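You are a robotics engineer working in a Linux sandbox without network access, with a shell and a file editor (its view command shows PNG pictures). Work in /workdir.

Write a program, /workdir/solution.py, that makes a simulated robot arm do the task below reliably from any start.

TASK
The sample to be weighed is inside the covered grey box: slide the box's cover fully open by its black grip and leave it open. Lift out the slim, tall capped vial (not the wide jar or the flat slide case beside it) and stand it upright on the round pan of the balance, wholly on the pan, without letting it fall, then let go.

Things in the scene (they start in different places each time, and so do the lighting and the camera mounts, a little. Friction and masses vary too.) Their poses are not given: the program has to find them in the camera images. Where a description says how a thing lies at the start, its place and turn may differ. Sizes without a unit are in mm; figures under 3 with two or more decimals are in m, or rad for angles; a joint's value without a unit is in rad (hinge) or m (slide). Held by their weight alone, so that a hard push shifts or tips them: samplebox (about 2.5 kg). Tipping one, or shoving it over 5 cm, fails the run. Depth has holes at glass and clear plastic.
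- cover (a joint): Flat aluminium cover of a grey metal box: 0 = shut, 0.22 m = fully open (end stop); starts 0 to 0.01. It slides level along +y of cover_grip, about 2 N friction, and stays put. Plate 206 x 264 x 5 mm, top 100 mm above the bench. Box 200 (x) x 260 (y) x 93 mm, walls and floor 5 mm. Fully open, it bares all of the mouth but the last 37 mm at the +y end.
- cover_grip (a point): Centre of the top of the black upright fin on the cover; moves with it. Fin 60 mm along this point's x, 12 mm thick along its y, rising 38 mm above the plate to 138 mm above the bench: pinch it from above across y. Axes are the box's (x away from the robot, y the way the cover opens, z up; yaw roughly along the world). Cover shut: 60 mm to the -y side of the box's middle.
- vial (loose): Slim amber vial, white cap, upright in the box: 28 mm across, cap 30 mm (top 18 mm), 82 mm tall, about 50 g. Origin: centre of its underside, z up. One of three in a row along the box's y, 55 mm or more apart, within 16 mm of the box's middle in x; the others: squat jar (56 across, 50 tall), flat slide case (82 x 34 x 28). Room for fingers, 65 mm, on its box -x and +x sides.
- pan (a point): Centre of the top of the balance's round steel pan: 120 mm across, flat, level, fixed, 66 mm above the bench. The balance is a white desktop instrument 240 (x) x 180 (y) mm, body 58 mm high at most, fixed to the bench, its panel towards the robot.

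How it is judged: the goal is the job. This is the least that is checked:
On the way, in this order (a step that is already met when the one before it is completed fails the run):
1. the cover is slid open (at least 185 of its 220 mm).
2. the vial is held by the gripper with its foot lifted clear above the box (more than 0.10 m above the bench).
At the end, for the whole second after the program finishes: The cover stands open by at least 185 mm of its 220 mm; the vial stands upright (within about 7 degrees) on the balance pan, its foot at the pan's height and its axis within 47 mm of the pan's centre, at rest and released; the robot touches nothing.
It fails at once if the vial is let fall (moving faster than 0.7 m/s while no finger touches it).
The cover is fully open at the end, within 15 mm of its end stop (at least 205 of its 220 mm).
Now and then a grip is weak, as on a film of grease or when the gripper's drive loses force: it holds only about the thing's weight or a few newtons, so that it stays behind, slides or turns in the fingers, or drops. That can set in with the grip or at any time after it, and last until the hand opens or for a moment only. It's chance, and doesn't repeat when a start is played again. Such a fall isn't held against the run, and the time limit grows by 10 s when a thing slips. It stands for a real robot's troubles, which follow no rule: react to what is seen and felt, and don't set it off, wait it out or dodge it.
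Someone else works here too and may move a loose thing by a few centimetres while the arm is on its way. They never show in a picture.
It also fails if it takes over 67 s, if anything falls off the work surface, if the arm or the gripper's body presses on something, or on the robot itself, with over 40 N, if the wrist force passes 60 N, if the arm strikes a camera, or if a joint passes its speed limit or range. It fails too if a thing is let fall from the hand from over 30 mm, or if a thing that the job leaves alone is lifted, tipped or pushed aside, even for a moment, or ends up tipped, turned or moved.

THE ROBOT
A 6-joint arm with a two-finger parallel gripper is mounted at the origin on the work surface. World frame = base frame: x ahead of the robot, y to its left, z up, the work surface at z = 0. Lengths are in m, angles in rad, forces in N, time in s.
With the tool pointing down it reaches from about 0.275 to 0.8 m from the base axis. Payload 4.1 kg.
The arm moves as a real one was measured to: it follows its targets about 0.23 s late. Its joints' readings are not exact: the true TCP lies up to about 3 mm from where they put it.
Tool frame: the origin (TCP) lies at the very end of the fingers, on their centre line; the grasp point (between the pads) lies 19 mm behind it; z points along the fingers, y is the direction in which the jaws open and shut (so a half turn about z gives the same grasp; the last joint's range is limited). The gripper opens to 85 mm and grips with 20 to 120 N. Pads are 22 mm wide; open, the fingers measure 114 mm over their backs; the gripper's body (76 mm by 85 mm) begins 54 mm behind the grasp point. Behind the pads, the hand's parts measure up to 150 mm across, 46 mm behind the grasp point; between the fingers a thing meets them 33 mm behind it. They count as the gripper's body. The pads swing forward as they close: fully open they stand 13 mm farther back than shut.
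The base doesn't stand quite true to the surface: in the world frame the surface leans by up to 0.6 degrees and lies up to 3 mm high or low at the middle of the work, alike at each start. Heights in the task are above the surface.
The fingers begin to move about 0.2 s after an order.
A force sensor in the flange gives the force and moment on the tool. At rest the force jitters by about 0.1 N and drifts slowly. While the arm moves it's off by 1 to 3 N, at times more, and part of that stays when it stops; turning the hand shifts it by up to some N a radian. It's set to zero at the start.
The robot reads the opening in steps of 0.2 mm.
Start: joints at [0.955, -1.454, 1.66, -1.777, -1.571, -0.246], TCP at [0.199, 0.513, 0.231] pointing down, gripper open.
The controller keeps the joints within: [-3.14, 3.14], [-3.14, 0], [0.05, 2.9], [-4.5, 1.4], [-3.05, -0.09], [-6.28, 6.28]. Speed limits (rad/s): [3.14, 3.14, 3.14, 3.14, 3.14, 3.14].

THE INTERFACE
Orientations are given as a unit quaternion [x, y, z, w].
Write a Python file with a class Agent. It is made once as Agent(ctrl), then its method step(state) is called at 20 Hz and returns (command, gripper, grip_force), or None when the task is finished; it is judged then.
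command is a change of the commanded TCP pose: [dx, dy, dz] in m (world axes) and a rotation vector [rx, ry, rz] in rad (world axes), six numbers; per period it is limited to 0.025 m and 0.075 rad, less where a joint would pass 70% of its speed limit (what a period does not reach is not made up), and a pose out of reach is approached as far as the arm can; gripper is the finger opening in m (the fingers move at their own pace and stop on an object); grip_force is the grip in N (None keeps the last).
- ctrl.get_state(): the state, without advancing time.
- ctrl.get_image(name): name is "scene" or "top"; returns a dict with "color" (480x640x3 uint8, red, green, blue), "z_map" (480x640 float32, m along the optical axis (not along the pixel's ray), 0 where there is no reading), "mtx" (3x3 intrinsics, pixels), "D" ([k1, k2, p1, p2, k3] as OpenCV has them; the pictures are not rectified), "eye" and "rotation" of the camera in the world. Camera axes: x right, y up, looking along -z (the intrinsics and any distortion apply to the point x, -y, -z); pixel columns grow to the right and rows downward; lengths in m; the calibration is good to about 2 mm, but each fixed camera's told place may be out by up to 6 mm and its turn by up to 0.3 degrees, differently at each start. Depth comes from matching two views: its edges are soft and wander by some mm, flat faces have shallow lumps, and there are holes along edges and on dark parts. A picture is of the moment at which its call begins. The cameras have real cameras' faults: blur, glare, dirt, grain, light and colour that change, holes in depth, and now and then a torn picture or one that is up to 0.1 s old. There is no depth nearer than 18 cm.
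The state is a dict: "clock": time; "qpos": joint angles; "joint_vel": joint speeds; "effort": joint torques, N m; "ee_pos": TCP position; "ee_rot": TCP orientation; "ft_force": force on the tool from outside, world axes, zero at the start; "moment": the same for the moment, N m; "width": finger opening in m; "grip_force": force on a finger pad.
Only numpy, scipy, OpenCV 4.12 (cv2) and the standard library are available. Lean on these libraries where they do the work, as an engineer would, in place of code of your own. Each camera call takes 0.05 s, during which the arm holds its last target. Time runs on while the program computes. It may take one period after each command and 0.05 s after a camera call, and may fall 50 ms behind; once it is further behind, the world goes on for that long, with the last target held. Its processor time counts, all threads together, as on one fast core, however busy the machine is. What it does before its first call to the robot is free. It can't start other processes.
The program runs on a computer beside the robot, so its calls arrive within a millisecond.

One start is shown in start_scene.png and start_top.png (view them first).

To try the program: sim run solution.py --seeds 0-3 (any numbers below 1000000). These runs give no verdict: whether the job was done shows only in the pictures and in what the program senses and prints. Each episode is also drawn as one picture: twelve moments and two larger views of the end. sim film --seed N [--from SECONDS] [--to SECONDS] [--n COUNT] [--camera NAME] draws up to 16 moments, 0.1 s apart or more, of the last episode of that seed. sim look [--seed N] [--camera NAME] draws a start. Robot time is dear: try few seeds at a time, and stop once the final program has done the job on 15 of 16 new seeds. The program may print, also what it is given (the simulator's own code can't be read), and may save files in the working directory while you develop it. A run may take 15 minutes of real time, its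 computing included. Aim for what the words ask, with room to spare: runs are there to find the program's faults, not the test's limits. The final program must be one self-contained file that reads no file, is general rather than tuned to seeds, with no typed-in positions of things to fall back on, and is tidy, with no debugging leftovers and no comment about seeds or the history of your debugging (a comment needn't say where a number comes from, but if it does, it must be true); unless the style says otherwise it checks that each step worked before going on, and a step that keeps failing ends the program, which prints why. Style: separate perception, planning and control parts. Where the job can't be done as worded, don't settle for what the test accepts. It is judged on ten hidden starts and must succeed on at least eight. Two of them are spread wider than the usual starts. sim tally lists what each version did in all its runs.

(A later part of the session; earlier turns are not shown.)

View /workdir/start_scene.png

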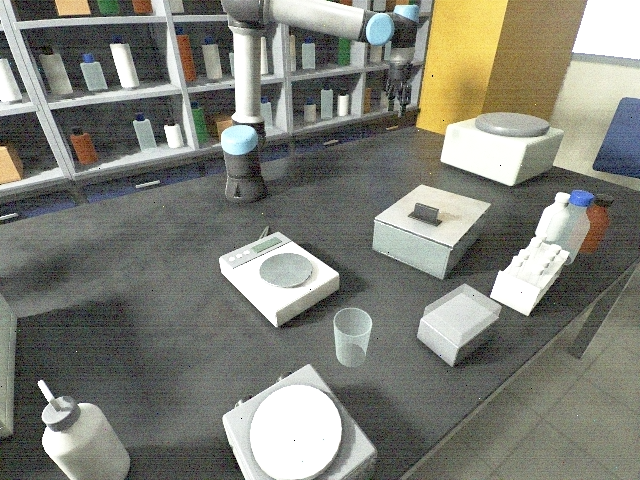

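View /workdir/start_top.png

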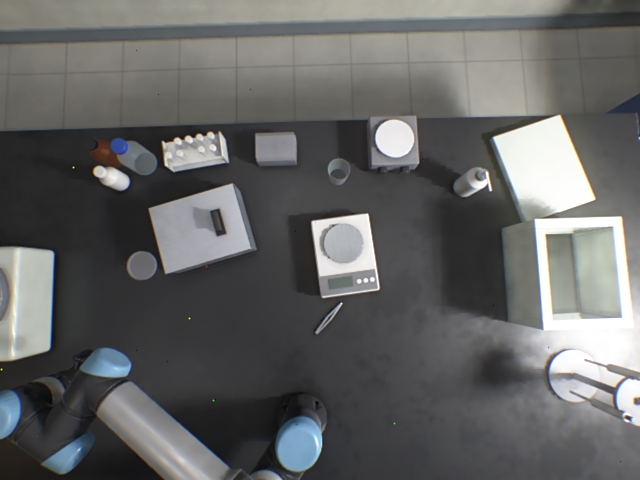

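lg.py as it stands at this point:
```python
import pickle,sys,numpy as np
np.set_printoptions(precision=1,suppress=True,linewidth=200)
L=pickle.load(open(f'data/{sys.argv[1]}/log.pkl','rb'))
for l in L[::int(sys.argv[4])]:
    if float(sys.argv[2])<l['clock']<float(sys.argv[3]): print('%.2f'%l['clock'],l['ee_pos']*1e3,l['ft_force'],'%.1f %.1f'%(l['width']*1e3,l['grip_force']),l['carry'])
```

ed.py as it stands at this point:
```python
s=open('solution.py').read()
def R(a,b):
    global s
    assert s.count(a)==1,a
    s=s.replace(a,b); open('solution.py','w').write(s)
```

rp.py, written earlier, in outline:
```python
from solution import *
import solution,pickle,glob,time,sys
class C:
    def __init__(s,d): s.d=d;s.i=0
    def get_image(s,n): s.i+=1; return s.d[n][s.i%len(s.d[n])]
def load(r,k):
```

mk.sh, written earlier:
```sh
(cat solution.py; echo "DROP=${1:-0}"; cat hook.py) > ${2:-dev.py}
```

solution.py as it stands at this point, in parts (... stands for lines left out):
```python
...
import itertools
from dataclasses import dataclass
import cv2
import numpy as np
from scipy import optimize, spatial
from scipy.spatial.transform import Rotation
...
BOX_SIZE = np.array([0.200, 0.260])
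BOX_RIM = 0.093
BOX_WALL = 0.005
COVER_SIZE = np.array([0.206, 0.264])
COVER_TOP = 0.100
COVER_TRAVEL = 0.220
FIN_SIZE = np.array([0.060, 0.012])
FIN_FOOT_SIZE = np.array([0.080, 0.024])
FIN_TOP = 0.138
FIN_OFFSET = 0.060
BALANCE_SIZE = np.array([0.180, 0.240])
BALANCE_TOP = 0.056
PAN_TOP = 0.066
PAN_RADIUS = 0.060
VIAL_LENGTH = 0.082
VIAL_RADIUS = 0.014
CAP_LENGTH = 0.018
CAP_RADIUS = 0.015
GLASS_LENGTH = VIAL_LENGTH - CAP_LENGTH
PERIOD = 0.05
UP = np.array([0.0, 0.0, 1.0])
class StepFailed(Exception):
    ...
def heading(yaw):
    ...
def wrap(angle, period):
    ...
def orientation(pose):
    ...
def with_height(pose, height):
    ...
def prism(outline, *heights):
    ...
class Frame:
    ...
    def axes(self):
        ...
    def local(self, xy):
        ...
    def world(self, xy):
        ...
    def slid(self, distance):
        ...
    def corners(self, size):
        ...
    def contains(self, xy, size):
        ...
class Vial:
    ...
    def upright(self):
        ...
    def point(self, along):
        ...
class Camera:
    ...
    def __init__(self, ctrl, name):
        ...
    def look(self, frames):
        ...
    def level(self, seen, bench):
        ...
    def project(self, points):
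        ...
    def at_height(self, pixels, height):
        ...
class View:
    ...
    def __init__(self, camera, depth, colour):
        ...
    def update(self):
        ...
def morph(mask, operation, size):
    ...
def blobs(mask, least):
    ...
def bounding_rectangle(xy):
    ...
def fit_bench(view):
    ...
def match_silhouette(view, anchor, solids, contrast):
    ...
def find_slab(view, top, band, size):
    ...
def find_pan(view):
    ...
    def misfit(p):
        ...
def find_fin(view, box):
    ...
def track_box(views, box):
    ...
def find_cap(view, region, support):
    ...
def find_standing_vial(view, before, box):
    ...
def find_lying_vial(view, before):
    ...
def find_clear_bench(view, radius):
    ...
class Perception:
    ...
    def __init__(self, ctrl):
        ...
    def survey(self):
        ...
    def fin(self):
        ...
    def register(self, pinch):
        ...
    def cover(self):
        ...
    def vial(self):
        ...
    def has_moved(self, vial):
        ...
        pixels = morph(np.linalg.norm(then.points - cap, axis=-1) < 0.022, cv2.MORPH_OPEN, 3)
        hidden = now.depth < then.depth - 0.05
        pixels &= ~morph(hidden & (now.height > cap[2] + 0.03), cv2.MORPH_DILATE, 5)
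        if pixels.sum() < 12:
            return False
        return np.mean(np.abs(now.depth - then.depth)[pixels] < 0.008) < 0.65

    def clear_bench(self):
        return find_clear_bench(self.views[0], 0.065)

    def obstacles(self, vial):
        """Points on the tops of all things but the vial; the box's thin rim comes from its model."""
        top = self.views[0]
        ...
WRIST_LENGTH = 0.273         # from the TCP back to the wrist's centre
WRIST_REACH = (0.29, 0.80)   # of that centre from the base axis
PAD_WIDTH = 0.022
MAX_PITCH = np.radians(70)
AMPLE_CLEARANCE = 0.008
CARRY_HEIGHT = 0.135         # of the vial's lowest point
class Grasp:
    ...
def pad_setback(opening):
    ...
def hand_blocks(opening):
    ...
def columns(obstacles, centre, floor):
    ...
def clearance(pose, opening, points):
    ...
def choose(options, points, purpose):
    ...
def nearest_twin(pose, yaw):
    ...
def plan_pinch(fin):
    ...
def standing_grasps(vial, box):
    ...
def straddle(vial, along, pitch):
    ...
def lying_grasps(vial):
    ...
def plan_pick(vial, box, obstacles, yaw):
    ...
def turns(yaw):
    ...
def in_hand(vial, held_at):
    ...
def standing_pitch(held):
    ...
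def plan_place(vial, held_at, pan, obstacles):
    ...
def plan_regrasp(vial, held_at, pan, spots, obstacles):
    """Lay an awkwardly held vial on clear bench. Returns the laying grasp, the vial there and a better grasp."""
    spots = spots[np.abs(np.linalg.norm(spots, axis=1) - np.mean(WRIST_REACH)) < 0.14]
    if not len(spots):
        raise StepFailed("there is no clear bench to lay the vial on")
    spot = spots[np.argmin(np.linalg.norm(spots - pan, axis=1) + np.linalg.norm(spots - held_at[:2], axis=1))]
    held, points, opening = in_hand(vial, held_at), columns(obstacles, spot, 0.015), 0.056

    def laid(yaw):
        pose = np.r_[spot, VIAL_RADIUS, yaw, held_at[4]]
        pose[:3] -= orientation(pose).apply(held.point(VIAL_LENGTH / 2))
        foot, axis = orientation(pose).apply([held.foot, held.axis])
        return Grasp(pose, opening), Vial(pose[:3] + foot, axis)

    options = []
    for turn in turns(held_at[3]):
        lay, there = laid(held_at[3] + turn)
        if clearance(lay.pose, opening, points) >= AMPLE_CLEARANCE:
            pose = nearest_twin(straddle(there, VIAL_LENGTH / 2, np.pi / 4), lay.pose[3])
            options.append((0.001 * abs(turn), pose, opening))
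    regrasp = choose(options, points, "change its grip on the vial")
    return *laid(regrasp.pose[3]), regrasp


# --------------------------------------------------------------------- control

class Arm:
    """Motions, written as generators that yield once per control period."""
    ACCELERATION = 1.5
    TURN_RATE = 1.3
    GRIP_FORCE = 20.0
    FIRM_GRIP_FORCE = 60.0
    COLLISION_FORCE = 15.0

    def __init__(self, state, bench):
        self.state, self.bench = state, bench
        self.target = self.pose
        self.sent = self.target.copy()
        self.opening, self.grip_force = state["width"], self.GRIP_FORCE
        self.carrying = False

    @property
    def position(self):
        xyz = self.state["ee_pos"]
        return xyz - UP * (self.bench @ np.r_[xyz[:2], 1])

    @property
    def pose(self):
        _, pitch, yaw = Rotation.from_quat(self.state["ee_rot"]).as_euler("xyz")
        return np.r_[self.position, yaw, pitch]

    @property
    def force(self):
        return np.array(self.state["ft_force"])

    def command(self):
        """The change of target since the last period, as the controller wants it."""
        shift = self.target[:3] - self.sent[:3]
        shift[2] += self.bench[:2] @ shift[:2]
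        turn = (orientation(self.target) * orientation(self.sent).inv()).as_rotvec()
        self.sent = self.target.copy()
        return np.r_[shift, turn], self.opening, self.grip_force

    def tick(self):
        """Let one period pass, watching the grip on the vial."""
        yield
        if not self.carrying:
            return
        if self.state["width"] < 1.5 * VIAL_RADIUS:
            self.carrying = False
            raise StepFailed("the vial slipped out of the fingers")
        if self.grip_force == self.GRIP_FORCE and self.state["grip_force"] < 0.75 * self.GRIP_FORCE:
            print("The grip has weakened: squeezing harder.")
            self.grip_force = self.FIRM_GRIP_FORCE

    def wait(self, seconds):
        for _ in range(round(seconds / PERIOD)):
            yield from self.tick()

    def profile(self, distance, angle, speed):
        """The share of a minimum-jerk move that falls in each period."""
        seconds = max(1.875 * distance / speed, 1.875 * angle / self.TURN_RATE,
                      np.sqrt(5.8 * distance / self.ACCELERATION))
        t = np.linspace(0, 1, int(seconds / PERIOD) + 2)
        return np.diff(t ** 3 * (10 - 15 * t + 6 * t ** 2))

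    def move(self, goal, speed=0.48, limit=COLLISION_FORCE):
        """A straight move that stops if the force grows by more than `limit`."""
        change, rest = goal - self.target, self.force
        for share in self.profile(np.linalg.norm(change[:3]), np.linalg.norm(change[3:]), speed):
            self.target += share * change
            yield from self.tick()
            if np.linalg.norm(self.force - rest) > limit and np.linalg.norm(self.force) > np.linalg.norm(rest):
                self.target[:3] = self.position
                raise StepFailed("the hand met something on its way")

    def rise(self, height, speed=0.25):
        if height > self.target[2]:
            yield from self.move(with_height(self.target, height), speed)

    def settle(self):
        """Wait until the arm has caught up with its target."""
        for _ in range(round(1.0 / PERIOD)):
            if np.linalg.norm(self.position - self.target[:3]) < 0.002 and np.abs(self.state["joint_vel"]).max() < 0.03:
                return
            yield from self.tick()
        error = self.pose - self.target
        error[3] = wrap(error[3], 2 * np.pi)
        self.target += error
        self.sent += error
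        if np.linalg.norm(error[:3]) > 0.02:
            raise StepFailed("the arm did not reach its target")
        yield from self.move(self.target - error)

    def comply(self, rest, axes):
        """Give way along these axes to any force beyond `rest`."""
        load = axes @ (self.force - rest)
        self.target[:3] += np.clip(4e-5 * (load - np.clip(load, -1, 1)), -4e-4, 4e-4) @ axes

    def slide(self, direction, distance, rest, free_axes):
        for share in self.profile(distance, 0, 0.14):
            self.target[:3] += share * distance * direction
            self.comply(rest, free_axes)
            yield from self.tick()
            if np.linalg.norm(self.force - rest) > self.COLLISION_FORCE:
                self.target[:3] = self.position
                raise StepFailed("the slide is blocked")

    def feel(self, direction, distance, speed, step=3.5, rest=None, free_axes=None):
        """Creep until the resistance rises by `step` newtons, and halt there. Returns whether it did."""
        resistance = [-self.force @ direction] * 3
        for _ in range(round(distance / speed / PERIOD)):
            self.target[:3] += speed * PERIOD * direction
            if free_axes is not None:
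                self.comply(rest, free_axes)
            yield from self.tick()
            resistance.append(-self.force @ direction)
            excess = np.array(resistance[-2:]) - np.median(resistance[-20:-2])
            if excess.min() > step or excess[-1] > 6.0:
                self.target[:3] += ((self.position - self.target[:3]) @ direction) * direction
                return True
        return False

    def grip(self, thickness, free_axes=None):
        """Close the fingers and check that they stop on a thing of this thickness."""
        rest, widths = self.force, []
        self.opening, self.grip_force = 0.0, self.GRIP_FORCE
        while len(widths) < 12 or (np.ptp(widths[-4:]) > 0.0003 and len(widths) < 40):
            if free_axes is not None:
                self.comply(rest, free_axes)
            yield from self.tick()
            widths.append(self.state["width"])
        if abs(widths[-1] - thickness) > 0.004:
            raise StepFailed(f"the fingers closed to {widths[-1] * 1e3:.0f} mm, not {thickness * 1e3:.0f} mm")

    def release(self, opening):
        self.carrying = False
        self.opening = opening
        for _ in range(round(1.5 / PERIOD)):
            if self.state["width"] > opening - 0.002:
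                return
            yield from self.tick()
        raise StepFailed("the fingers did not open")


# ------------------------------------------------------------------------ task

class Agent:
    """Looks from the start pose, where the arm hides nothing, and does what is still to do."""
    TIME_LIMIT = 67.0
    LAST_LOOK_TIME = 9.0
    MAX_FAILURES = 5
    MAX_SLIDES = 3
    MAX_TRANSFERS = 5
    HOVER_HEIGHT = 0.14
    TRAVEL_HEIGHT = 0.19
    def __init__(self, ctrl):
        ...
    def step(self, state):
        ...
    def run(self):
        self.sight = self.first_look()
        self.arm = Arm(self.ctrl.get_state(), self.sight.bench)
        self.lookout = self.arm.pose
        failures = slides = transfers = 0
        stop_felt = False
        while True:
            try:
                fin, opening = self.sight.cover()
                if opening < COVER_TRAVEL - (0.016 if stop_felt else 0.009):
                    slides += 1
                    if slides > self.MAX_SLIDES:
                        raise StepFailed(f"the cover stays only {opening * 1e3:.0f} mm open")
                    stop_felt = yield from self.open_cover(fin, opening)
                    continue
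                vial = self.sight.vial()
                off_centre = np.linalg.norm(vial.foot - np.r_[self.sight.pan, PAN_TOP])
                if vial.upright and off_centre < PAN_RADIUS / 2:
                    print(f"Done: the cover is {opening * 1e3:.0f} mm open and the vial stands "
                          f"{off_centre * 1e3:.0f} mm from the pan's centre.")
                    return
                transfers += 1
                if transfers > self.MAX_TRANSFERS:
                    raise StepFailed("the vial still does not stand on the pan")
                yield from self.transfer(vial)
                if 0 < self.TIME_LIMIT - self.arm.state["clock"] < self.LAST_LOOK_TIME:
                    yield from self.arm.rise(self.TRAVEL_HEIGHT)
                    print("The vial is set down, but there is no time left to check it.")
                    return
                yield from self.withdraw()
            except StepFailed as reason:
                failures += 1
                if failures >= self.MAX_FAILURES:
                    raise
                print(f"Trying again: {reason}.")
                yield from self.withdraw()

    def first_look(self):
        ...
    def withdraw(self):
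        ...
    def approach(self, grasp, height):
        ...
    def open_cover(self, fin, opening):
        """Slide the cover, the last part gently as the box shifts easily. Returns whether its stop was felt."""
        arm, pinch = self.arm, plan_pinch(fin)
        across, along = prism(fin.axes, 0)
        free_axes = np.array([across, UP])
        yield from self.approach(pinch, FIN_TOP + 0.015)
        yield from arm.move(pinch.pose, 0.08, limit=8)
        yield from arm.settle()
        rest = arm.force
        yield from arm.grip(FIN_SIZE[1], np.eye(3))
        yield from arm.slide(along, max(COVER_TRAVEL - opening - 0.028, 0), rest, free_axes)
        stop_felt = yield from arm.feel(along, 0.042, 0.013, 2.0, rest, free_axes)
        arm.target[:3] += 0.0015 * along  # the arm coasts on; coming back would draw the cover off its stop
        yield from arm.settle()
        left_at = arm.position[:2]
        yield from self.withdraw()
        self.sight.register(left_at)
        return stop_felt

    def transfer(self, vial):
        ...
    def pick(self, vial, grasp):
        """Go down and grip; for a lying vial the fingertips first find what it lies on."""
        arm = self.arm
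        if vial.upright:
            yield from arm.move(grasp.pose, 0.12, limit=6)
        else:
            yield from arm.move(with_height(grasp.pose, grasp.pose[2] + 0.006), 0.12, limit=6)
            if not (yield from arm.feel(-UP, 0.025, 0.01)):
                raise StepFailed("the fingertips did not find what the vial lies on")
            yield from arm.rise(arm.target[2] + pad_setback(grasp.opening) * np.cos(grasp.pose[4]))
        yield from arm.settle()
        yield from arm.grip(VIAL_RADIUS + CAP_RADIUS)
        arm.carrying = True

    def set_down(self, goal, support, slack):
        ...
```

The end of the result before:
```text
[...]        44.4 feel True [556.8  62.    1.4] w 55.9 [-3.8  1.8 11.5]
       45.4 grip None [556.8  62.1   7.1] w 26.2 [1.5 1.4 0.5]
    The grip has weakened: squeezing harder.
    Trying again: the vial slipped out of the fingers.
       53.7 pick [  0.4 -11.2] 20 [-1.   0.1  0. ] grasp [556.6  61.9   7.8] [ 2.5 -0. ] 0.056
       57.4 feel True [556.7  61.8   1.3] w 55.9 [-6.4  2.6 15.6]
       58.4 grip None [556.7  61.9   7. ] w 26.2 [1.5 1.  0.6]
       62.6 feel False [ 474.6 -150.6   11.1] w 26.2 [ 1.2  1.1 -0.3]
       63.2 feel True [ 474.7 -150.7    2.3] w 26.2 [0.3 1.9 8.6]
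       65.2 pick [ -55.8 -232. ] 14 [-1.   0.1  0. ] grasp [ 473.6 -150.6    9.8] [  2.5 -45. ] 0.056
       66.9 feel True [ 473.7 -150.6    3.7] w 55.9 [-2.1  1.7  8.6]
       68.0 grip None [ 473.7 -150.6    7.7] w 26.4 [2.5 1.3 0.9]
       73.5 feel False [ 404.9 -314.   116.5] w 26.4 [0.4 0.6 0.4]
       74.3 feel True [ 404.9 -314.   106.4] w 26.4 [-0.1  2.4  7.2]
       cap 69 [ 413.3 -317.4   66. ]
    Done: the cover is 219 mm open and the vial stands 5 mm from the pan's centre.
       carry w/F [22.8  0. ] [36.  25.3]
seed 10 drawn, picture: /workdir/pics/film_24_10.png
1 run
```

```bash
cd /workdir; python3 lg.py r436468 33.7 36 1; echo; python3 lg.py r441423 31.4 34 1; echo;  python3 lg.py r441423 45 46.5 1; echo; python3 lg.py r441423 58 59.5 1; sim film --seed 10 --from 31 --to 34.5 --n 8
```

```text
33.73 [ 605.9 -116.5    2. ] [0.5 0.9 1.9] 55.9 0.0 False
33.78 [ 605.9 -116.5    1.5] [0.6 1.  2.1] 55.9 0.0 False
33.83 [ 605.9 -116.5    1. ] [0.7 1.3 1.8] 55.9 0.0 False
33.88 [ 605.9 -116.6    0.6] [-0.9  2.6  8.3] 55.9 3.3 False
33.93 [ 606.  -116.6    0.5] [-4.1  4.2 14.7] 55.9 6.3 False
33.98 [ 606.  -116.6    0.5] [-4.7  4.3 15.2] 55.9 6.6 False
34.03 [ 606.  -116.6    0.8] [-1.3  1.7  5.2] 55.9 1.7 False
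34.08 [ 605.9 -116.5    1.4] [0.7 1.3 1.3] 55.9 0.0 False
34.13 [ 605.9 -116.5    2.4] [0.7 0.8 2. ] 55.9 0.0 False
34.18 [ 605.9 -116.5    3.4] [0.3 1.  1.7] 55.9 0.0 False
34.23 [ 605.9 -116.6    4.2] [0.3 1.5 1.8] 55.9 0.0 False
34.28 [ 605.9 -116.6    4.7] [0.3 1.7 1.8] 55.9 0.0 False
34.33 [ 605.9 -116.5    5.1] [0.7 1.9 1.8] 55.9 0.0 False
34.38 [ 605.9 -116.5    5.3] [0.3 1.5 2. ] 55.9 0.0 False
34.43 [ 605.9 -116.5    5.4] [0.2 1.8 2. ] 55.9 0.0 False
34.48 [ 605.9 -116.6    5.6] [0.3 1.9 1.8] 50.2 0.0 False
34.53 [ 605.9 -116.5    5.6] [0.4 1.9 1.8] 42.7 0.0 False
34.58 [ 605.9 -116.5    5.7] [-0.7  2.8  2. ] 35.3 0.5 False
34.63 [ 605.9 -116.5    5.7] [0.3 2.3 1.7] 27.8 0.1 False
34.68 [ 606.  -116.5    5.8] [0.4 2.4 2.2] 26.2 24.2 False
34.73 [ 605.9 -116.5    5.8] [0.7 2.3 2.3] 26.2 24.2 False
34.78 [ 605.9 -116.5    5.8] [0.6 2.1 2.1] 26.2 24.2 False
34.83 [ 605.9 -116.5    5.8] [0.6 2.3 2.1] 26.2 24.2 True
34.88 [ 605.9 -116.5    5.8] [0.4 2.1 1.3] 26.6 9.4 True
34.93 [ 605.9 -116.5    5.7] [0.7 2.1 1.6] 26.6 6.1 True
34.98 [ 605.9 -116.5    5.8] [0.5 2.  1.2] 26.6 5.8 True
35.03 [ 605.9 -116.5    5.8] [0.5 1.9 1. ] 26.6 5.7 True
35.08 [ 605.8 -116.5    6.1] [0.7 1.8 1. ] 26.6 5.7 True
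35.13 [ 605.8 -116.5    6.8] [0.5 1.8 0.6] 26.6 5.6 True
35.18 [ 605.8 -116.5    7.9] [0.4 1.7 0.8] 26.6 5.4 True
35.23 [ 605.8 -116.5    9.6] [0.6 1.6 0.6] 26.6 5.2 True
35.28 [ 605.8 -116.5   11.9] [0.6 1.7 1.4] 26.6 4.7 True
35.33 [ 605.8 -116.5   15.1] [-0.3  1.8  0.6] 26.6 3.6 True
35.38 [ 605.8 -116.5   19.1] [0.2 1.6 1.8] 26.4 3.0 True
35.43 [ 605.9 -116.6   24. ] [-0.1  0.9  5.3] 23.3 5.0 True
35.48 [ 606.1 -116.7   29.9] [0.5 1.5 2.1] 15.4 0.2 False
35.53 [ 606.  -116.6   36.2] [1.  1.1 1.1] 7.2 0.0 False
35.58 [ 606.1 -116.6   42.9] [0.8 1.4 1.7] 0.7 0.0 False
35.63 [ 606.3 -116.6   48.6] [0.2 1.3 1.6] 0.0 0.0 False
35.68 [ 606.3 -116.6   52.8] [0.9 1.6 1.6] 0.0 0.0 False
35.73 [ 606.2 -116.6   55.7] [0.4 1.7 1.9] 6.0 0.0 False
35.78 [ 606.1 -116.6   57.7] [1.1 1.5 2. ] 13.2 0.0 False
35.83 [ 606.1 -116.6   59. ] [1.  1.4 1.7] 20.9 0.0 False
35.88 [ 606.  -116.6   59.9] [1.1 1.6 2.1] 28.3 0.0 False
35.93 [ 606.  -116.6   60.4] [0.7 2.  1.6] 35.8 0.0 False
35.98 [ 605.9 -116.6   60.8] [0.8 1.7 1.6] 43.0 0.0 False

31.41 [555.5  62.2   3.5] [1.4 1.4 0. ] 55.9 0.0 False
31.46 [555.5  62.2   3. ] [ 1.4  1.5 -0.1] 55.9 0.0 False
31.51 [555.5  62.2   2.5] [ 1.1  1.  -0.4] 55.9 0.0 False
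31.56 [555.5  62.2   2. ] [ 0.5  1.2 -0.2] 55.9 0.0 False
31.61 [555.6  62.2   1.7] [-5.4  2.5 13. ] 55.9 6.6 False
31.66 [555.6  62.1   1.6] [-8.5  2.8 21.2] 55.9 10.5 False
31.71 [555.8  62.1   1.6] [-6.7  2.4 17.8] 55.9 8.9 False
31.76 [555.7  62.2   1.9] [1.  1.8 1.6] 55.9 0.8 False
31.81 [555.5  62.2   2.6] [ 1.4  0.9 -0.2] 55.9 0.0 False
31.86 [555.5  62.2   3.7] [1.6 1.7 0. ] 55.9 0.0 False
31.91 [555.5  62.2   4.8] [1.5 1.3 0. ] 55.9 0.0 False
31.96 [555.5  62.2   5.6] [1.8 1.1 0.1] 55.9 0.0 False
32.01 [555.5  62.2   6.2] [ 2.   1.2 -0.5] 55.9 0.0 False
32.06 [555.5  62.2   6.6] [ 1.6  1.4 -0.8] 55.9 0.0 False
32.11 [555.5  62.2   6.8] [ 1.5  1.3 -0.4] 55.9 0.0 False
32.16 [555.5  62.2   7. ] [ 1.6  1.1 -0.7] 55.9 0.0 False
32.21 [555.5  62.2   7.1] [ 1.5  1.  -0.8] 55.9 0.0 False
32.26 [555.5  62.2   7.2] [ 1.6  1.  -0.9] 50.2 0.0 False
32.31 [555.5  62.2   7.3] [ 1.6  1.  -0.6] 42.7 0.0 False
32.36 [555.5  62.2   7.3] [ 1.5  1.1 -0.6] 35.3 0.0 False
32.41 [555.5  62.2   7.3] [ 1.4  3.1 -0.6] 27.8 0.4 False
32.46 [555.6  62.2   7.4] [1.1 1.1 0.6] 26.2 22.5 False
32.51 [555.6  62.2   7.4] [1.2 1.2 0.4] 26.2 22.5 False
32.56 [555.6  62.2   7.4] [1.3 1.1 0.6] 26.2 22.5 False
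32.61 [555.5  62.2   7.4] [1.1 1.2 0.1] 26.2 21.4 True
32.66 [555.5  62.2   7.4] [ 1.1  1.2 -0.7] 26.6 9.5 True
32.71 [555.5  62.2   7.4] [ 1.   1.2 -0.8] 26.9 1.9 True
32.76 [555.5  62.2   7.4] [ 1.   1.3 -0.8] 26.9 1.3 True
32.81 [555.4  62.2   7.5] [ 1.3  1.  -0.8] 26.9 1.3 True
32.86 [555.4  62.2   8. ] [ 1.1  1.  -0.6] 26.9 1.3 True
32.91 [555.4  62.2   9. ] [ 1.3  1.  -0.3] 26.9 1.3 True
32.96 [555.4  62.2  10.6] [ 0.8  0.8 -0.6] 26.9 1.2 True
33.01 [555.4  62.2  13. ] [ 1.4  0.8 -0.9] 26.9 1.2 True
33.06 [555.4  62.2  16.4] [ 0.9  0.9 -1.4] 26.9 1.1 True
33.11 [555.4  62.2  20.8] [ 0.6  1.6 -1.4] 26.9 0.4 True
33.16 [555.5  62.2  26.2] [-0.1  1.  -0.1] 24.2 0.2 True
33.21 [555.6  62.2  32.5] [ 1.3  1.1 -0.7] 16.3 0.0 False
33.26 [555.7  62.2  39.7] [ 0.8  1.4 -0.3] 8.4 0.0 False
33.31 [555.9  62.2  47.1] [1.3 1.8 0.3] 1.0 0.0 False
33.36 [556.   62.2  53.3] [-0.3  2.1  1.4] 0.0 0.0 False
33.41 [556.   62.2  57.9] [1.3 1.9 0.2] 0.0 0.0 False
33.46 [555.9  62.2  61.1] [1.7 1.1 0.2] 6.0 0.0 False
33.51 [555.8  62.2  63.3] [ 1.4  1.2 -0.5] 13.2 0.0 False
33.56 [555.7  62.2  64.8] [ 1.5  1.2 -0.5] 20.9 0.0 False
33.61 [555.6  62.2  65.7] [1.8 1.1 0.3] 28.3 0.0 False
33.66 [555.6  62.2  66.3] [ 1.8  1.2 -0.2] 35.8 0.0 False
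33.71 [555.6  62.2  66.7] [ 1.9  1.2 -0.3] 43.0 0.0 False
33.76 [555.5  62.2  67. ] [ 2.1  1.  -0.4] 43.9 0.0 False
33.81 [555.5  62.2  67.2] [ 1.7  0.9 -0.4] 43.9 0.0 False
33.86 [555.5  62.2  67.4] [ 2.   0.9 -0.4] 43.9 0.0 False
33.91 [555.4  62.2  67.8] [ 2.1  1.  -0.5] 43.9 0.0 False
33.96 [555.4  62.2  68.8] [ 1.7  0.4 -0.4] 43.9 0.0 False

45.02 [556.7  62.1   7.2] [ 1.5  1.2 -0.3] 55.9 0.0 False
45.08 [556.7  62.1   7.2] [ 1.5  1.4 -0.4] 50.2 0.0 False
45.12 [556.7  62.1   7.3] [ 1.7  1.5 -0.2] 42.7 0.0 False
45.17 [556.7  62.1   7.3] [ 1.6  1.6 -0.5] 35.3 0.0 False
45.23 [556.7  62.1   7.3] [ 1.6  1.4 -0.6] 27.8 0.0 False
45.27 [556.8  62.1   7.4] [1.4 1.2 0.8] 26.2 24.1 False
45.33 [556.8  62.1   7.4] [1.6 1.2 0.6] 26.2 24.1 False
45.38 [556.8  62.1   7.4] [1.4 1.5 0.7] 26.2 24.1 False
45.42 [556.8  62.1   7.4] [1.5 1.4 0.5] 26.2 24.1 True
45.48 [556.8  62.1   7.4] [ 1.6  1.6 -0.2] 26.4 14.9 True
45.52 [556.7  62.1   7.4] [ 1.7  1.4 -0.1] 26.9 4.3 True
45.58 [556.7  62.1   7.4] [ 1.7  1.4 -0.4] 26.9 4.2 True
45.62 [556.6  62.1   7.6] [ 1.6  1.5 -0.6] 26.9 3.9 True
45.67 [556.6  62.1   8. ] [ 1.3  1.7 -0.8] 26.9 3.8 True
45.73 [556.6  62.1   9. ] [ 1.1  1.1 -1.1] 26.9 3.8 True
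45.77 [556.6  62.1  10.6] [ 1.4  1.5 -0.9] 26.9 3.7 True
45.83 [556.6  62.1  13. ] [ 1.7  1.7 -0.9] 26.9 3.5 True
45.88 [556.6  62.1  16.4] [ 0.6  0.9 -1.5] 26.9 3.3 True
45.92 [556.6  62.1  20.8] [ 0.9  1.6 -0.9] 26.9 1.5 True
45.98 [556.7  62.   26.2] [1.4 1.8 1.5] 23.8 1.7 True
46.02 [556.9  62.   32.6] [ 0.8  1.5 -0.1] 15.8 0.0 False
46.08 [556.9  62.   39.7] [ 1.1  0.8 -0.2] 7.7 0.0 False
46.12 [557.1  62.   47.1] [ 2.   0.7 -0.2] 0.7 0.0 False
46.17 [557.2  62.   53.4] [2.1 1.  0.8] 0.0 0.0 False
46.23 [557.2  62.   57.9] [1.3 0.8 0.8] 0.0 0.0 False
46.27 [557.1  62.   61.1] [1.  1.1 0.9] 6.0 0.0 False
46.33 [557.   62.   63.3] [1.5 0.5 0.5] 13.2 0.0 False
46.38 [556.9  62.   64.8] [1.6 1.3 0.7] 20.9 0.0 False
46.42 [556.9  62.1  65.7] [1.5 1.3 0.2] 28.3 0.0 False
46.48 [556.8  62.1  66.3] [ 1.5  1.3 -0.4] 35.8 0.0 False

58.04 [556.7  61.9   7.2] [ 1.3  1.3 -0.3] 50.2 0.0 False
58.09 [556.6  61.9   7.2] [ 1.5  1.3 -0.1] 42.7 0.0 False
58.14 [556.6  61.9   7.2] [ 1.3  1.3 -0.1] 35.3 0.0 False
58.19 [556.6  61.9   7.3] [ 1.3  1.3 -0.3] 27.8 0.0 False
58.24 [556.7  61.9   7.3] [1.2 0.9 1. ] 26.2 24.1 False
58.29 [556.7  61.9   7.3] [1.5 0.7 0.7] 26.2 24.1 False
58.34 [556.7  61.9   7.3] [1.6 0.7 0.9] 26.2 24.1 False
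58.39 [556.7  61.9   7.3] [1.5 1.  0.6] 26.2 24.1 True
58.44 [556.7  61.9   7.4] [1.4 1.  0.6] 26.2 24.1 True
58.49 [556.7  61.9   7.4] [1.3 0.9 0.7] 26.2 24.0 True
58.54 [556.7  61.9   7.4] [ 1.6  1.1 -0.1] 26.2 24.0 True
58.59 [556.6  61.9   7.5] [ 1.6  1.1 -1.2] 26.2 23.9 True
58.64 [556.5  61.9   7.9] [ 1.2  1.1 -1.3] 26.2 23.9 True
58.69 [556.5  61.9   8.9] [ 1.1  1.6 -1. ] 26.2 23.9 True
58.74 [556.5  61.9  10.5] [ 1.4  1.5 -1.3] 26.2 23.9 True
58.79 [556.5  61.9  12.9] [ 0.7  1.8 -1.4] 26.2 23.9 True
58.84 [556.5  61.9  16.3] [ 0.8  0.1 -1.8] 26.2 23.9 True
58.89 [556.5  61.9  20.7] [ 0.9  0.9 -1.8] 26.2 23.9 True
58.94 [556.6  61.9  26.1] [ 0.6  1.3 -0.2] 26.2 23.9 True
58.99 [556.7  61.9  32.4] [ 1.3  1.  -1.3] 26.2 23.9 True
59.04 [556.8  61.9  39.6] [ 0.5  1.9 -1. ] 26.2 23.9 True
59.09 [556.9  61.9  47.5] [ 1.7  1.8 -1.1] 26.2 23.9 True
59.14 [557.   61.8  56. ] [ 1.6  1.2 -1.9] 26.2 23.9 True
59.19 [557.1  61.8  64.8] [ 1.2  0.9 -1.6] 26.2 23.9 True
59.24 [557.2  61.8  73.8] [ 1.   1.2 -1.1] 26.2 23.9 True
59.29 [557.2  61.8  82.8] [ 1.4  2.  -1.4] 26.2 23.9 True
59.34 [557.3  61.8  91.5] [ 0.6  1.1 -0.1] 26.2 23.9 True
59.39 [557.3  61.8  99.7] [ 1.3  2.1 -0.5] 26.2 23.9 True
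59.44 [557.2  61.8 107.3] [ 1.1  1.7 -0.8] 26.2 23.9 True
59.49 [557.2  61.8 114. ] [ 2.3  1.7 -0.4] 26.2 23.9 True
picture: /workdir/pics/part_0_10.png
```

```bash
cd /workdir; python3 - <<'E'
import ed
from ed import R
def between(a,b,new):
    s=ed.s; R(s[s.index(a):s.index(b) if b else None],new)
R('''    FIRM_GRIP_FORCE = 60.0
''','''    MAX_STEP = 0.0245
''')
R('''self.opening, self.grip_force = state["width"], self.GRIP_FORCE''','''self.opening = state["width"]''')
R("self.opening, self.grip_force = 0.0, self.GRIP_FORCE","self.opening = 0.0")
between("    def command(self)","    def profile(",'''    @property
    def grip_is_weak(self):
        return self.state["grip_force"] < 0.7 * self.GRIP_FORCE

    def command(self):
        """The next step towards the target, as the controller wants it."""
        change = self.target - self.sent
        change /= max(1, np.linalg.norm(change[:3]) / self.MAX_STEP)
        turn = (orientation(self.sent + change) * orientation(self.sent).inv()).as_rotvec()
        self.sent += change
        shift = change[:3] + UP * (self.bench[:2] @ change[:2])
        return np.r_[shift, turn], self.opening, self.GRIP_FORCE

    def tick(self):
        """Let one period pass, watching the grip on the vial."""
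        yield
        if self.carrying and self.state["width"] < 1.5 * VIAL_RADIUS:
            self.carrying = False
            raise StepFailed("the vial slipped out of the fingers")

''')
R('''    def settle(self):''','''    def lift(self, height, turn_back_within):
        """Raise the load. If the grip weakens early, put it back and return False."""
        start, rest = self.target[2], self.force
        for share in self.profile(height - start, 0, 0.2):
            self.target[2] += share * (height - start)
            yield from self.tick()
            self.guard(rest, self.COLLISION_FORCE)
            if self.grip_is_weak and self.position[2] - start < turn_back_within:
                self.target[2] = self.position[2]
                yield from self.settle()
                yield from self.feel(-UP, self.target[2] - start, 0.025)
                yield from self.settle()
                return False
        return True

    def settle(self):''')
R('''    def move(self, goal''','''    def guard(self, rest, limit):
        """Halt and fail if the force has grown from `rest` by more than `limit`."""
        if np.linalg.norm(self.force - rest) > limit and np.linalg.norm(self.force) > np.linalg.norm(rest):
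            self.target[:3] = self.position
            raise StepFailed("the hand met something on its way")

    def move(self, goal''')
R('''            if np.linalg.norm(self.force - rest) > limit and np.linalg.norm(self.force) > np.linalg.norm(rest):
                self.target[:3] = self.position
                raise StepFailed("the hand met something on its way")
''','''            self.guard(rest, limit)
''')
R('''            if np.linalg.norm(self.force - rest) > self.COLLISION_FORCE:
                self.target[:3] = self.position
                raise StepFailed("the slide is blocked")
''','''            self.guard(rest, self.COLLISION_FORCE)
''')
R('''"""A straight move that stops if the force grows by more than `limit`."""''','''"""A straight, guarded move to a pose."""''')
R('''rest, free_axes):
        for share''','''rest, free_axes):
        """Move along a track, giving way across it."""
        for share''')
R('''        left_at = arm.position[:2]
''','''        play = max(arm.state["width"] - FIN_SIZE[1], 0)  # a weak grip is pried open by the fin
        left_at = (arm.position - play / 2 * along)[:2]
''')
R('"""Go down and grip; for','"""Go down, grip and lift; for')
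R('''        yield from arm.grip(VIAL_RADIUS + CAP_RADIUS)
        arm.carrying = True
''','''        clear_height = arm.target[2] + max(CARRY_HEIGHT - vial.foot[2], 0.05)
        for _ in range(self.MAX_GRIPS):
            yield from arm.grip(2 * VIAL_RADIUS)
            arm.carrying = True
            if (yield from arm.lift(clear_height, turn_back_within=0.025)):
                return
            print("The grip is weak: gripping again.")
            yield from arm.release(grasp.opening)
        raise StepFailed("the grip on the vial stays weak")
''')
R('''    MAX_TRANSFERS = 5
''','''    MAX_TRANSFERS = 5
    MAX_GRIPS = 4
''')
R('''                if 0 < self.TIME_LIMIT - self.arm.state["clock"] < self.LAST_LOOK_TIME:
                    yield from self.arm.rise(self.TRAVEL_HEIGHT)
                    print("The vial is set down, but there is no time left to check it.")
                    return
''','''                if self.arm.state["clock"] > self.TIME_LIMIT - self.LAST_LOOK_TIME:
                    yield from self.arm.rise(self.lookout[2])
                    yield from self.arm.settle()
                    if self.sight.glimpse_on_pan():
                        print("Done: the vial stands on the pan; time is too short for a full last look.")
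                        return
''')
R('''    def clear_bench(self):''','''    def glimpse_on_pan(self):
        """Whether the scene camera, looking under the hand, sees the vial standing on the pan."""
        view = self.cameras[1].look(3)
        over_pan = np.linalg.norm(view.xy - self.pan, axis=-1) < PAN_RADIUS - VIAL_RADIUS
        return find_cap(view, over_pan, PAN_TOP)[1] is not None

    def clear_bench(self):''')
E
python3 - <<'E'
from rp import *
import os
for r in ('r405625','r414435','r441618','r401228'):
    for k in (1,3):
        p,c=load(r,k);print(r,k,p.glimpse_on_pan())
E
sh mk.sh; sim run dev.py --seeds 12-19
```

View /workdir/pics/film_24_10.png

```text
r405625 1 False
r405625 3 True
r414435 1 False
r414435 3 True
r441618 1 False
r441618 3 True
r401228 1 False
r401228 3 True
seed 12: ran (32.01 s, 0.41 s of it while the program computed)
  peaks (forces smoothed over 0.04 s; joint_speed as a share of its limit): {'wrist_N': 10.16, 'joint_speed': 0.4}
  printed:
    /workdir/data/r424084
       5.3 grip None [566.  127.2 117.1] w 11.5 [-0.6  2.3  1. ]
       10.1 feel True [594.  340.8 117.3] w 11.5 [-2.  -3.8  0.7]
       cap 63 [583.8 165.1   5. ]
       16.8 pick [ 11.6 -18.5] 5 [0. 0. 1.] grasp [583.8 165.1  53. ] [90.  0.] 0.064
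       19.1 grip None [583.9 165.1  53.1] w 29.3 [-0.2 -0.3  1.3]
       24.5 feel False [ 609.5 -366.9  123.5] w 29.3 [-0.4 -0.6 -0. ]
       25.2 feel True [ 609.6 -367.1  114.2] w 29.3 [-1.9  0.7  6.7]
       cap 66 [ 611.4 -370.4   66. ]
    Done: the cover is 217 mm open and the vial stands 4 mm from the pan's centre.
       carry w/F [29.3 21.4] [29.3 21.7]
seed 13: ran (32.05 s, 0.4 s of it while the program computed)
  peaks (forces smoothed over 0.04 s; joint_speed as a share of its limit): {'wrist_N': 12.26, 'joint_speed': 0.39}
  printed:
    /workdir/data/r438878
       5.5 grip None [527.7  54.1 117.2] w 11.5 [2.2 2.1 1.8]
       10.2 feel True [566.4 266.4 117.4] w 11.5 [ 0.6 -4.2  2.6]
       cap 54 [536.9  26.1   5. ]
       17.3 pick [ 13.6 -81.4] 5 [0. 0. 1.] grasp [536.9  26.1  53. ] [90.  0.] 0.064
       19.7 grip None [537.   26.1  53.1] w 29.3 [ 0.5 -0.2  1.5]
       24.5 feel False [ 602.3 -368.2  123.5] w 29.3 [ 0.5 -0.9 -0.1]
       25.2 feel True [ 602.5 -368.4  113.9] w 29.3 [-1.   0.3  9.1]
       cap 63 [ 603.5 -371.7   66. ]
    Done: the cover is 220 mm open and the vial stands 4 mm from the pan's centre.
       carry w/F [29.3 21.5] [29.3 21.9]
seed 14: ran (32.9 s, 0.4 s of it while the program computed)
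  peaks (forces smoothed over 0.04 s; joint_speed as a share of its limit): {'wrist_N': 9.09, 'joint_speed': 0.43}
  printed:
    /workdir/data/r435681
       5.7 grip None [632.9  51.5 117.2] w 11.8 [-0.3 -0.1  1.5]
       10.5 feel True [680.6 255.2 117.1] w 11.5 [-2.7 -4.9  1.6]
       cap 48 [643.4  88.1   5. ]
       17.8 pick [  1.8 -13.6] 5 [0. 0. 1.] grasp [643.4  88.1  53. ] [90.  0.] 0.064
       20.1 grip None [643.5  88.1  53.1] w 29.3 [-0.2  0.2  1.1]
       25.4 feel False [ 516.2 -403.8  123.5] w 29.3 [-0.3 -0.  -1.4]
       26.0 feel True [ 516.2 -403.8  115. ] w 29.3 [-0.7  0.5  5.2]
       cap 69 [ 516.2 -408.1   66. ]
    Done: the cover is 218 mm open and the vial stands 4 mm from the pan's centre.
       carry w/F [29.3 21.1] [29.3 21.1]
seed 15: ran (31.1 s, 0.4 s of it while the program computed)
  peaks (forces smoothed over 0.04 s; joint_speed as a share of its limit): {'wrist_N': 13.19, 'joint_speed': 0.42}
  printed:
    /workdir/data/r412000
       5.1 grip None [438.8 173.1 117.1] w 11.5 [-0.3 -1.3  2.3]
       10.1 feel True [460.4 385.3 116.8] w 11.5 [-1.3 -8.9  4.1]
       cap 59 [457.8 214.1   5. ]
       16.4 pick [ 14.6 -14.7] 5 [0. 0. 1.] grasp [457.8 214.1  53. ] [90.  0.] 0.064
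       18.7 grip None [457.9 214.1  53.1] w 29.3 [-0.8  0.2  2. ]
       24.0 feel False [ 555.6 -285.2  123.5] w 29.3 [-0.8  0.4  0.7]
       24.6 feel True [ 555.8 -285.4  115.8] w 29.3 [-3.2  1.   9.2]
       cap 69 [ 559.4 -291.2   66. ]
    Done: the cover is 215 mm open and the vial stands 7 mm from the pan's centre.
       carry w/F [29.3 21.6] [29.3 22. ]
seed 16: ran (32.0 s, 0.4 s of it while the program computed)
  peaks (forces smoothed over 0.04 s; joint_speed as a share of its limit): {'wrist_N': 11.83, 'joint_speed': 0.44}
  printed:
    /workdir/data/r415469
       5.8 grip None [529.2 -35.8 117.1] w 11.5 [-2.8  0.9  0.8]
       10.8 feel True [501.2 178.3 117.1] w 11.5 [-2.1 -5.4  0.4]
       cap 54 [517.3  79.    5. ]
       17.5 pick [ 3.6 54.1] 5 [0. 0. 1.] grasp [517.3  79.   53. ] [90.  0.] 0.064
       19.8 grip None [517.3  79.   53.1] w 29.3 [1.3 0.4 1. ]
       24.6 feel False [ 582.4 -312.9  123.5] w 29.3 [0.7 0.2 0.3]
       25.3 feel True [ 582.5 -313.1  114.3] w 29.3 [-0.6  0.1  8.3]
       cap 63 [ 585.3 -314.1   66. ]
    Done: the cover is 215 mm open and the vial stands 3 mm from the pan's centre.
       carry w/F [29.3 22.2] [29.3 22.6]
seed 17: ran (31.06 s, 0.41 s of it while the program computed)
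  peaks (forces smoothed over 0.04 s; joint_speed as a share of its limit): {'wrist_N': 15.09, 'joint_speed': 0.46}
  printed:
    /workdir/data/r442486
       5.5 grip None [487.7   1.8 117.1] w 11.5 [ 1.5 -1.1  1.7]
       10.4 feel True [490.4 218.7 117.1] w 11.5 [ 1.5 -6.4  2.1]
       cap 59 [474.8  44.9   5. ]
       17.1 pick [-12.8 -17.3] 5 [0. 0. 1.] grasp [474.8  44.9  53. ] [90.  0.] 0.064
       19.5 grip None [474.9  44.9  53.1] w 29.3 [-0.5  0.1  0.9]
       23.9 feel False [ 498.2 -270.6  123.5] w 29.3 [-0.9 -0.2  0.4]
       24.6 feel True [ 498.4 -270.8  114.3] w 29.3 [-1.7  0.6 11.6]
       cap 67 [ 500.  -272.1   66. ]
    Done: the cover is 217 mm open and the vial stands 2 mm from the pan's centre.
       carry w/F [29.3 22. ] [29.3 23.2]
seed 18: ran (33.72 s, 0.42 s of it while the program computed)
  peaks (forces smoothed over 0.04 s; joint_speed as a share of its limit): {'wrist_N': 13.08, 'joint_speed': 0.4}
  printed:
    /workdir/data/r425221
       5.6 grip None [575.1  68.3 117.1] w 11.5 [ 2.5 -0.4  1.5]
       10.2 feel True [660.  258.4 116.9] w 11.5 [-0.1 -4.1  2.1]
       cap 39 [626. 165.   5.]
       17.6 pick [ 6.6 55.5] 5 [0. 0. 1.] grasp [626. 165.  53.] [90.  0.] 0.064
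       19.9 grip None [626.  165.   53.1] w 29.3 [ 0.1 -0.8  1.3]
       20.0 feel False [626.  165.   53.1] w 29.8 [ 0.2 -0.8 -0. ]
    The grip is weak: gripping again.
       21.1 grip None [626.  165.   53.2] w 29.3 [ 0.3 -0.4  0.8]
       26.4 feel False [ 515.8 -339.2  123.5] w 29.3 [ 0.7 -0.5  0.2]
       27.0 feel True [ 516.  -339.4  115.3] w 29.3 [-1.2  1.4  9.1]
       cap 55 [ 521.7 -340.5   66. ]
    Done: the cover is 216 mm open and the vial stands 6 mm from the pan's centre.
       carry w/F [29.3 16. ] [29.5 22.3]
seed 19: ran (30.99 s, 0.39 s of it while the program computed)
  peaks (forces smoothed over 0.04 s; joint_speed as a share of its limit): {'wrist_N': 13.08, 'joint_speed': 0.45}
  printed:
    /workdir/data/r438110
       5.5 grip None [432.4  13.1 117.2] w 11.5 [ 0.6 -1.2  1.3]
       10.2 feel True [457.4 226.2 117.2] w 11.5 [-1.8 -7.3  1.4]
       cap 62 [446.6 125.1   5. ]
       16.8 pick [ 1.6 55.1] 5 [0. 0. 1.] grasp [446.6 125.1  53. ] [90.  0.] 0.064
       19.1 grip None [446.7 125.1  53.1] w 29.3 [-0.4  0.6  0.6]
       23.9 feel False [ 493.5 -274.8  123.5] w 29.3 [ 0.3  0.2 -1.2]
       24.6 feel True [ 493.6 -274.9  114.6] w 29.3 [-1.1  1.4  7.4]
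       cap 67 [ 497.2 -276.4   66. ]
    Done: the cover is 216 mm open and the vial stands 4 mm from the pan's centre.
       carry w/F [29.3 21.9] [29.3 22.5]
seed 12 drawn, picture: /workdir/pics/film_32_12.png
seed 13 drawn, picture: /workdir/pics/film_32_13.png
seed 14 drawn, picture: /workdir/pics/film_32_14.png
seed 15 drawn, picture: /workdir/pics/film_32_15.png
seed 16 drawn, picture: /workdir/pics/film_32_16.png
seed 17 drawn, picture: /workdir/pics/film_32_17.png
seed 18 drawn, picture: /workdir/pics/film_32_18.png
seed 19 drawn, picture: /workdir/pics/film_32_19.png
8 run
```

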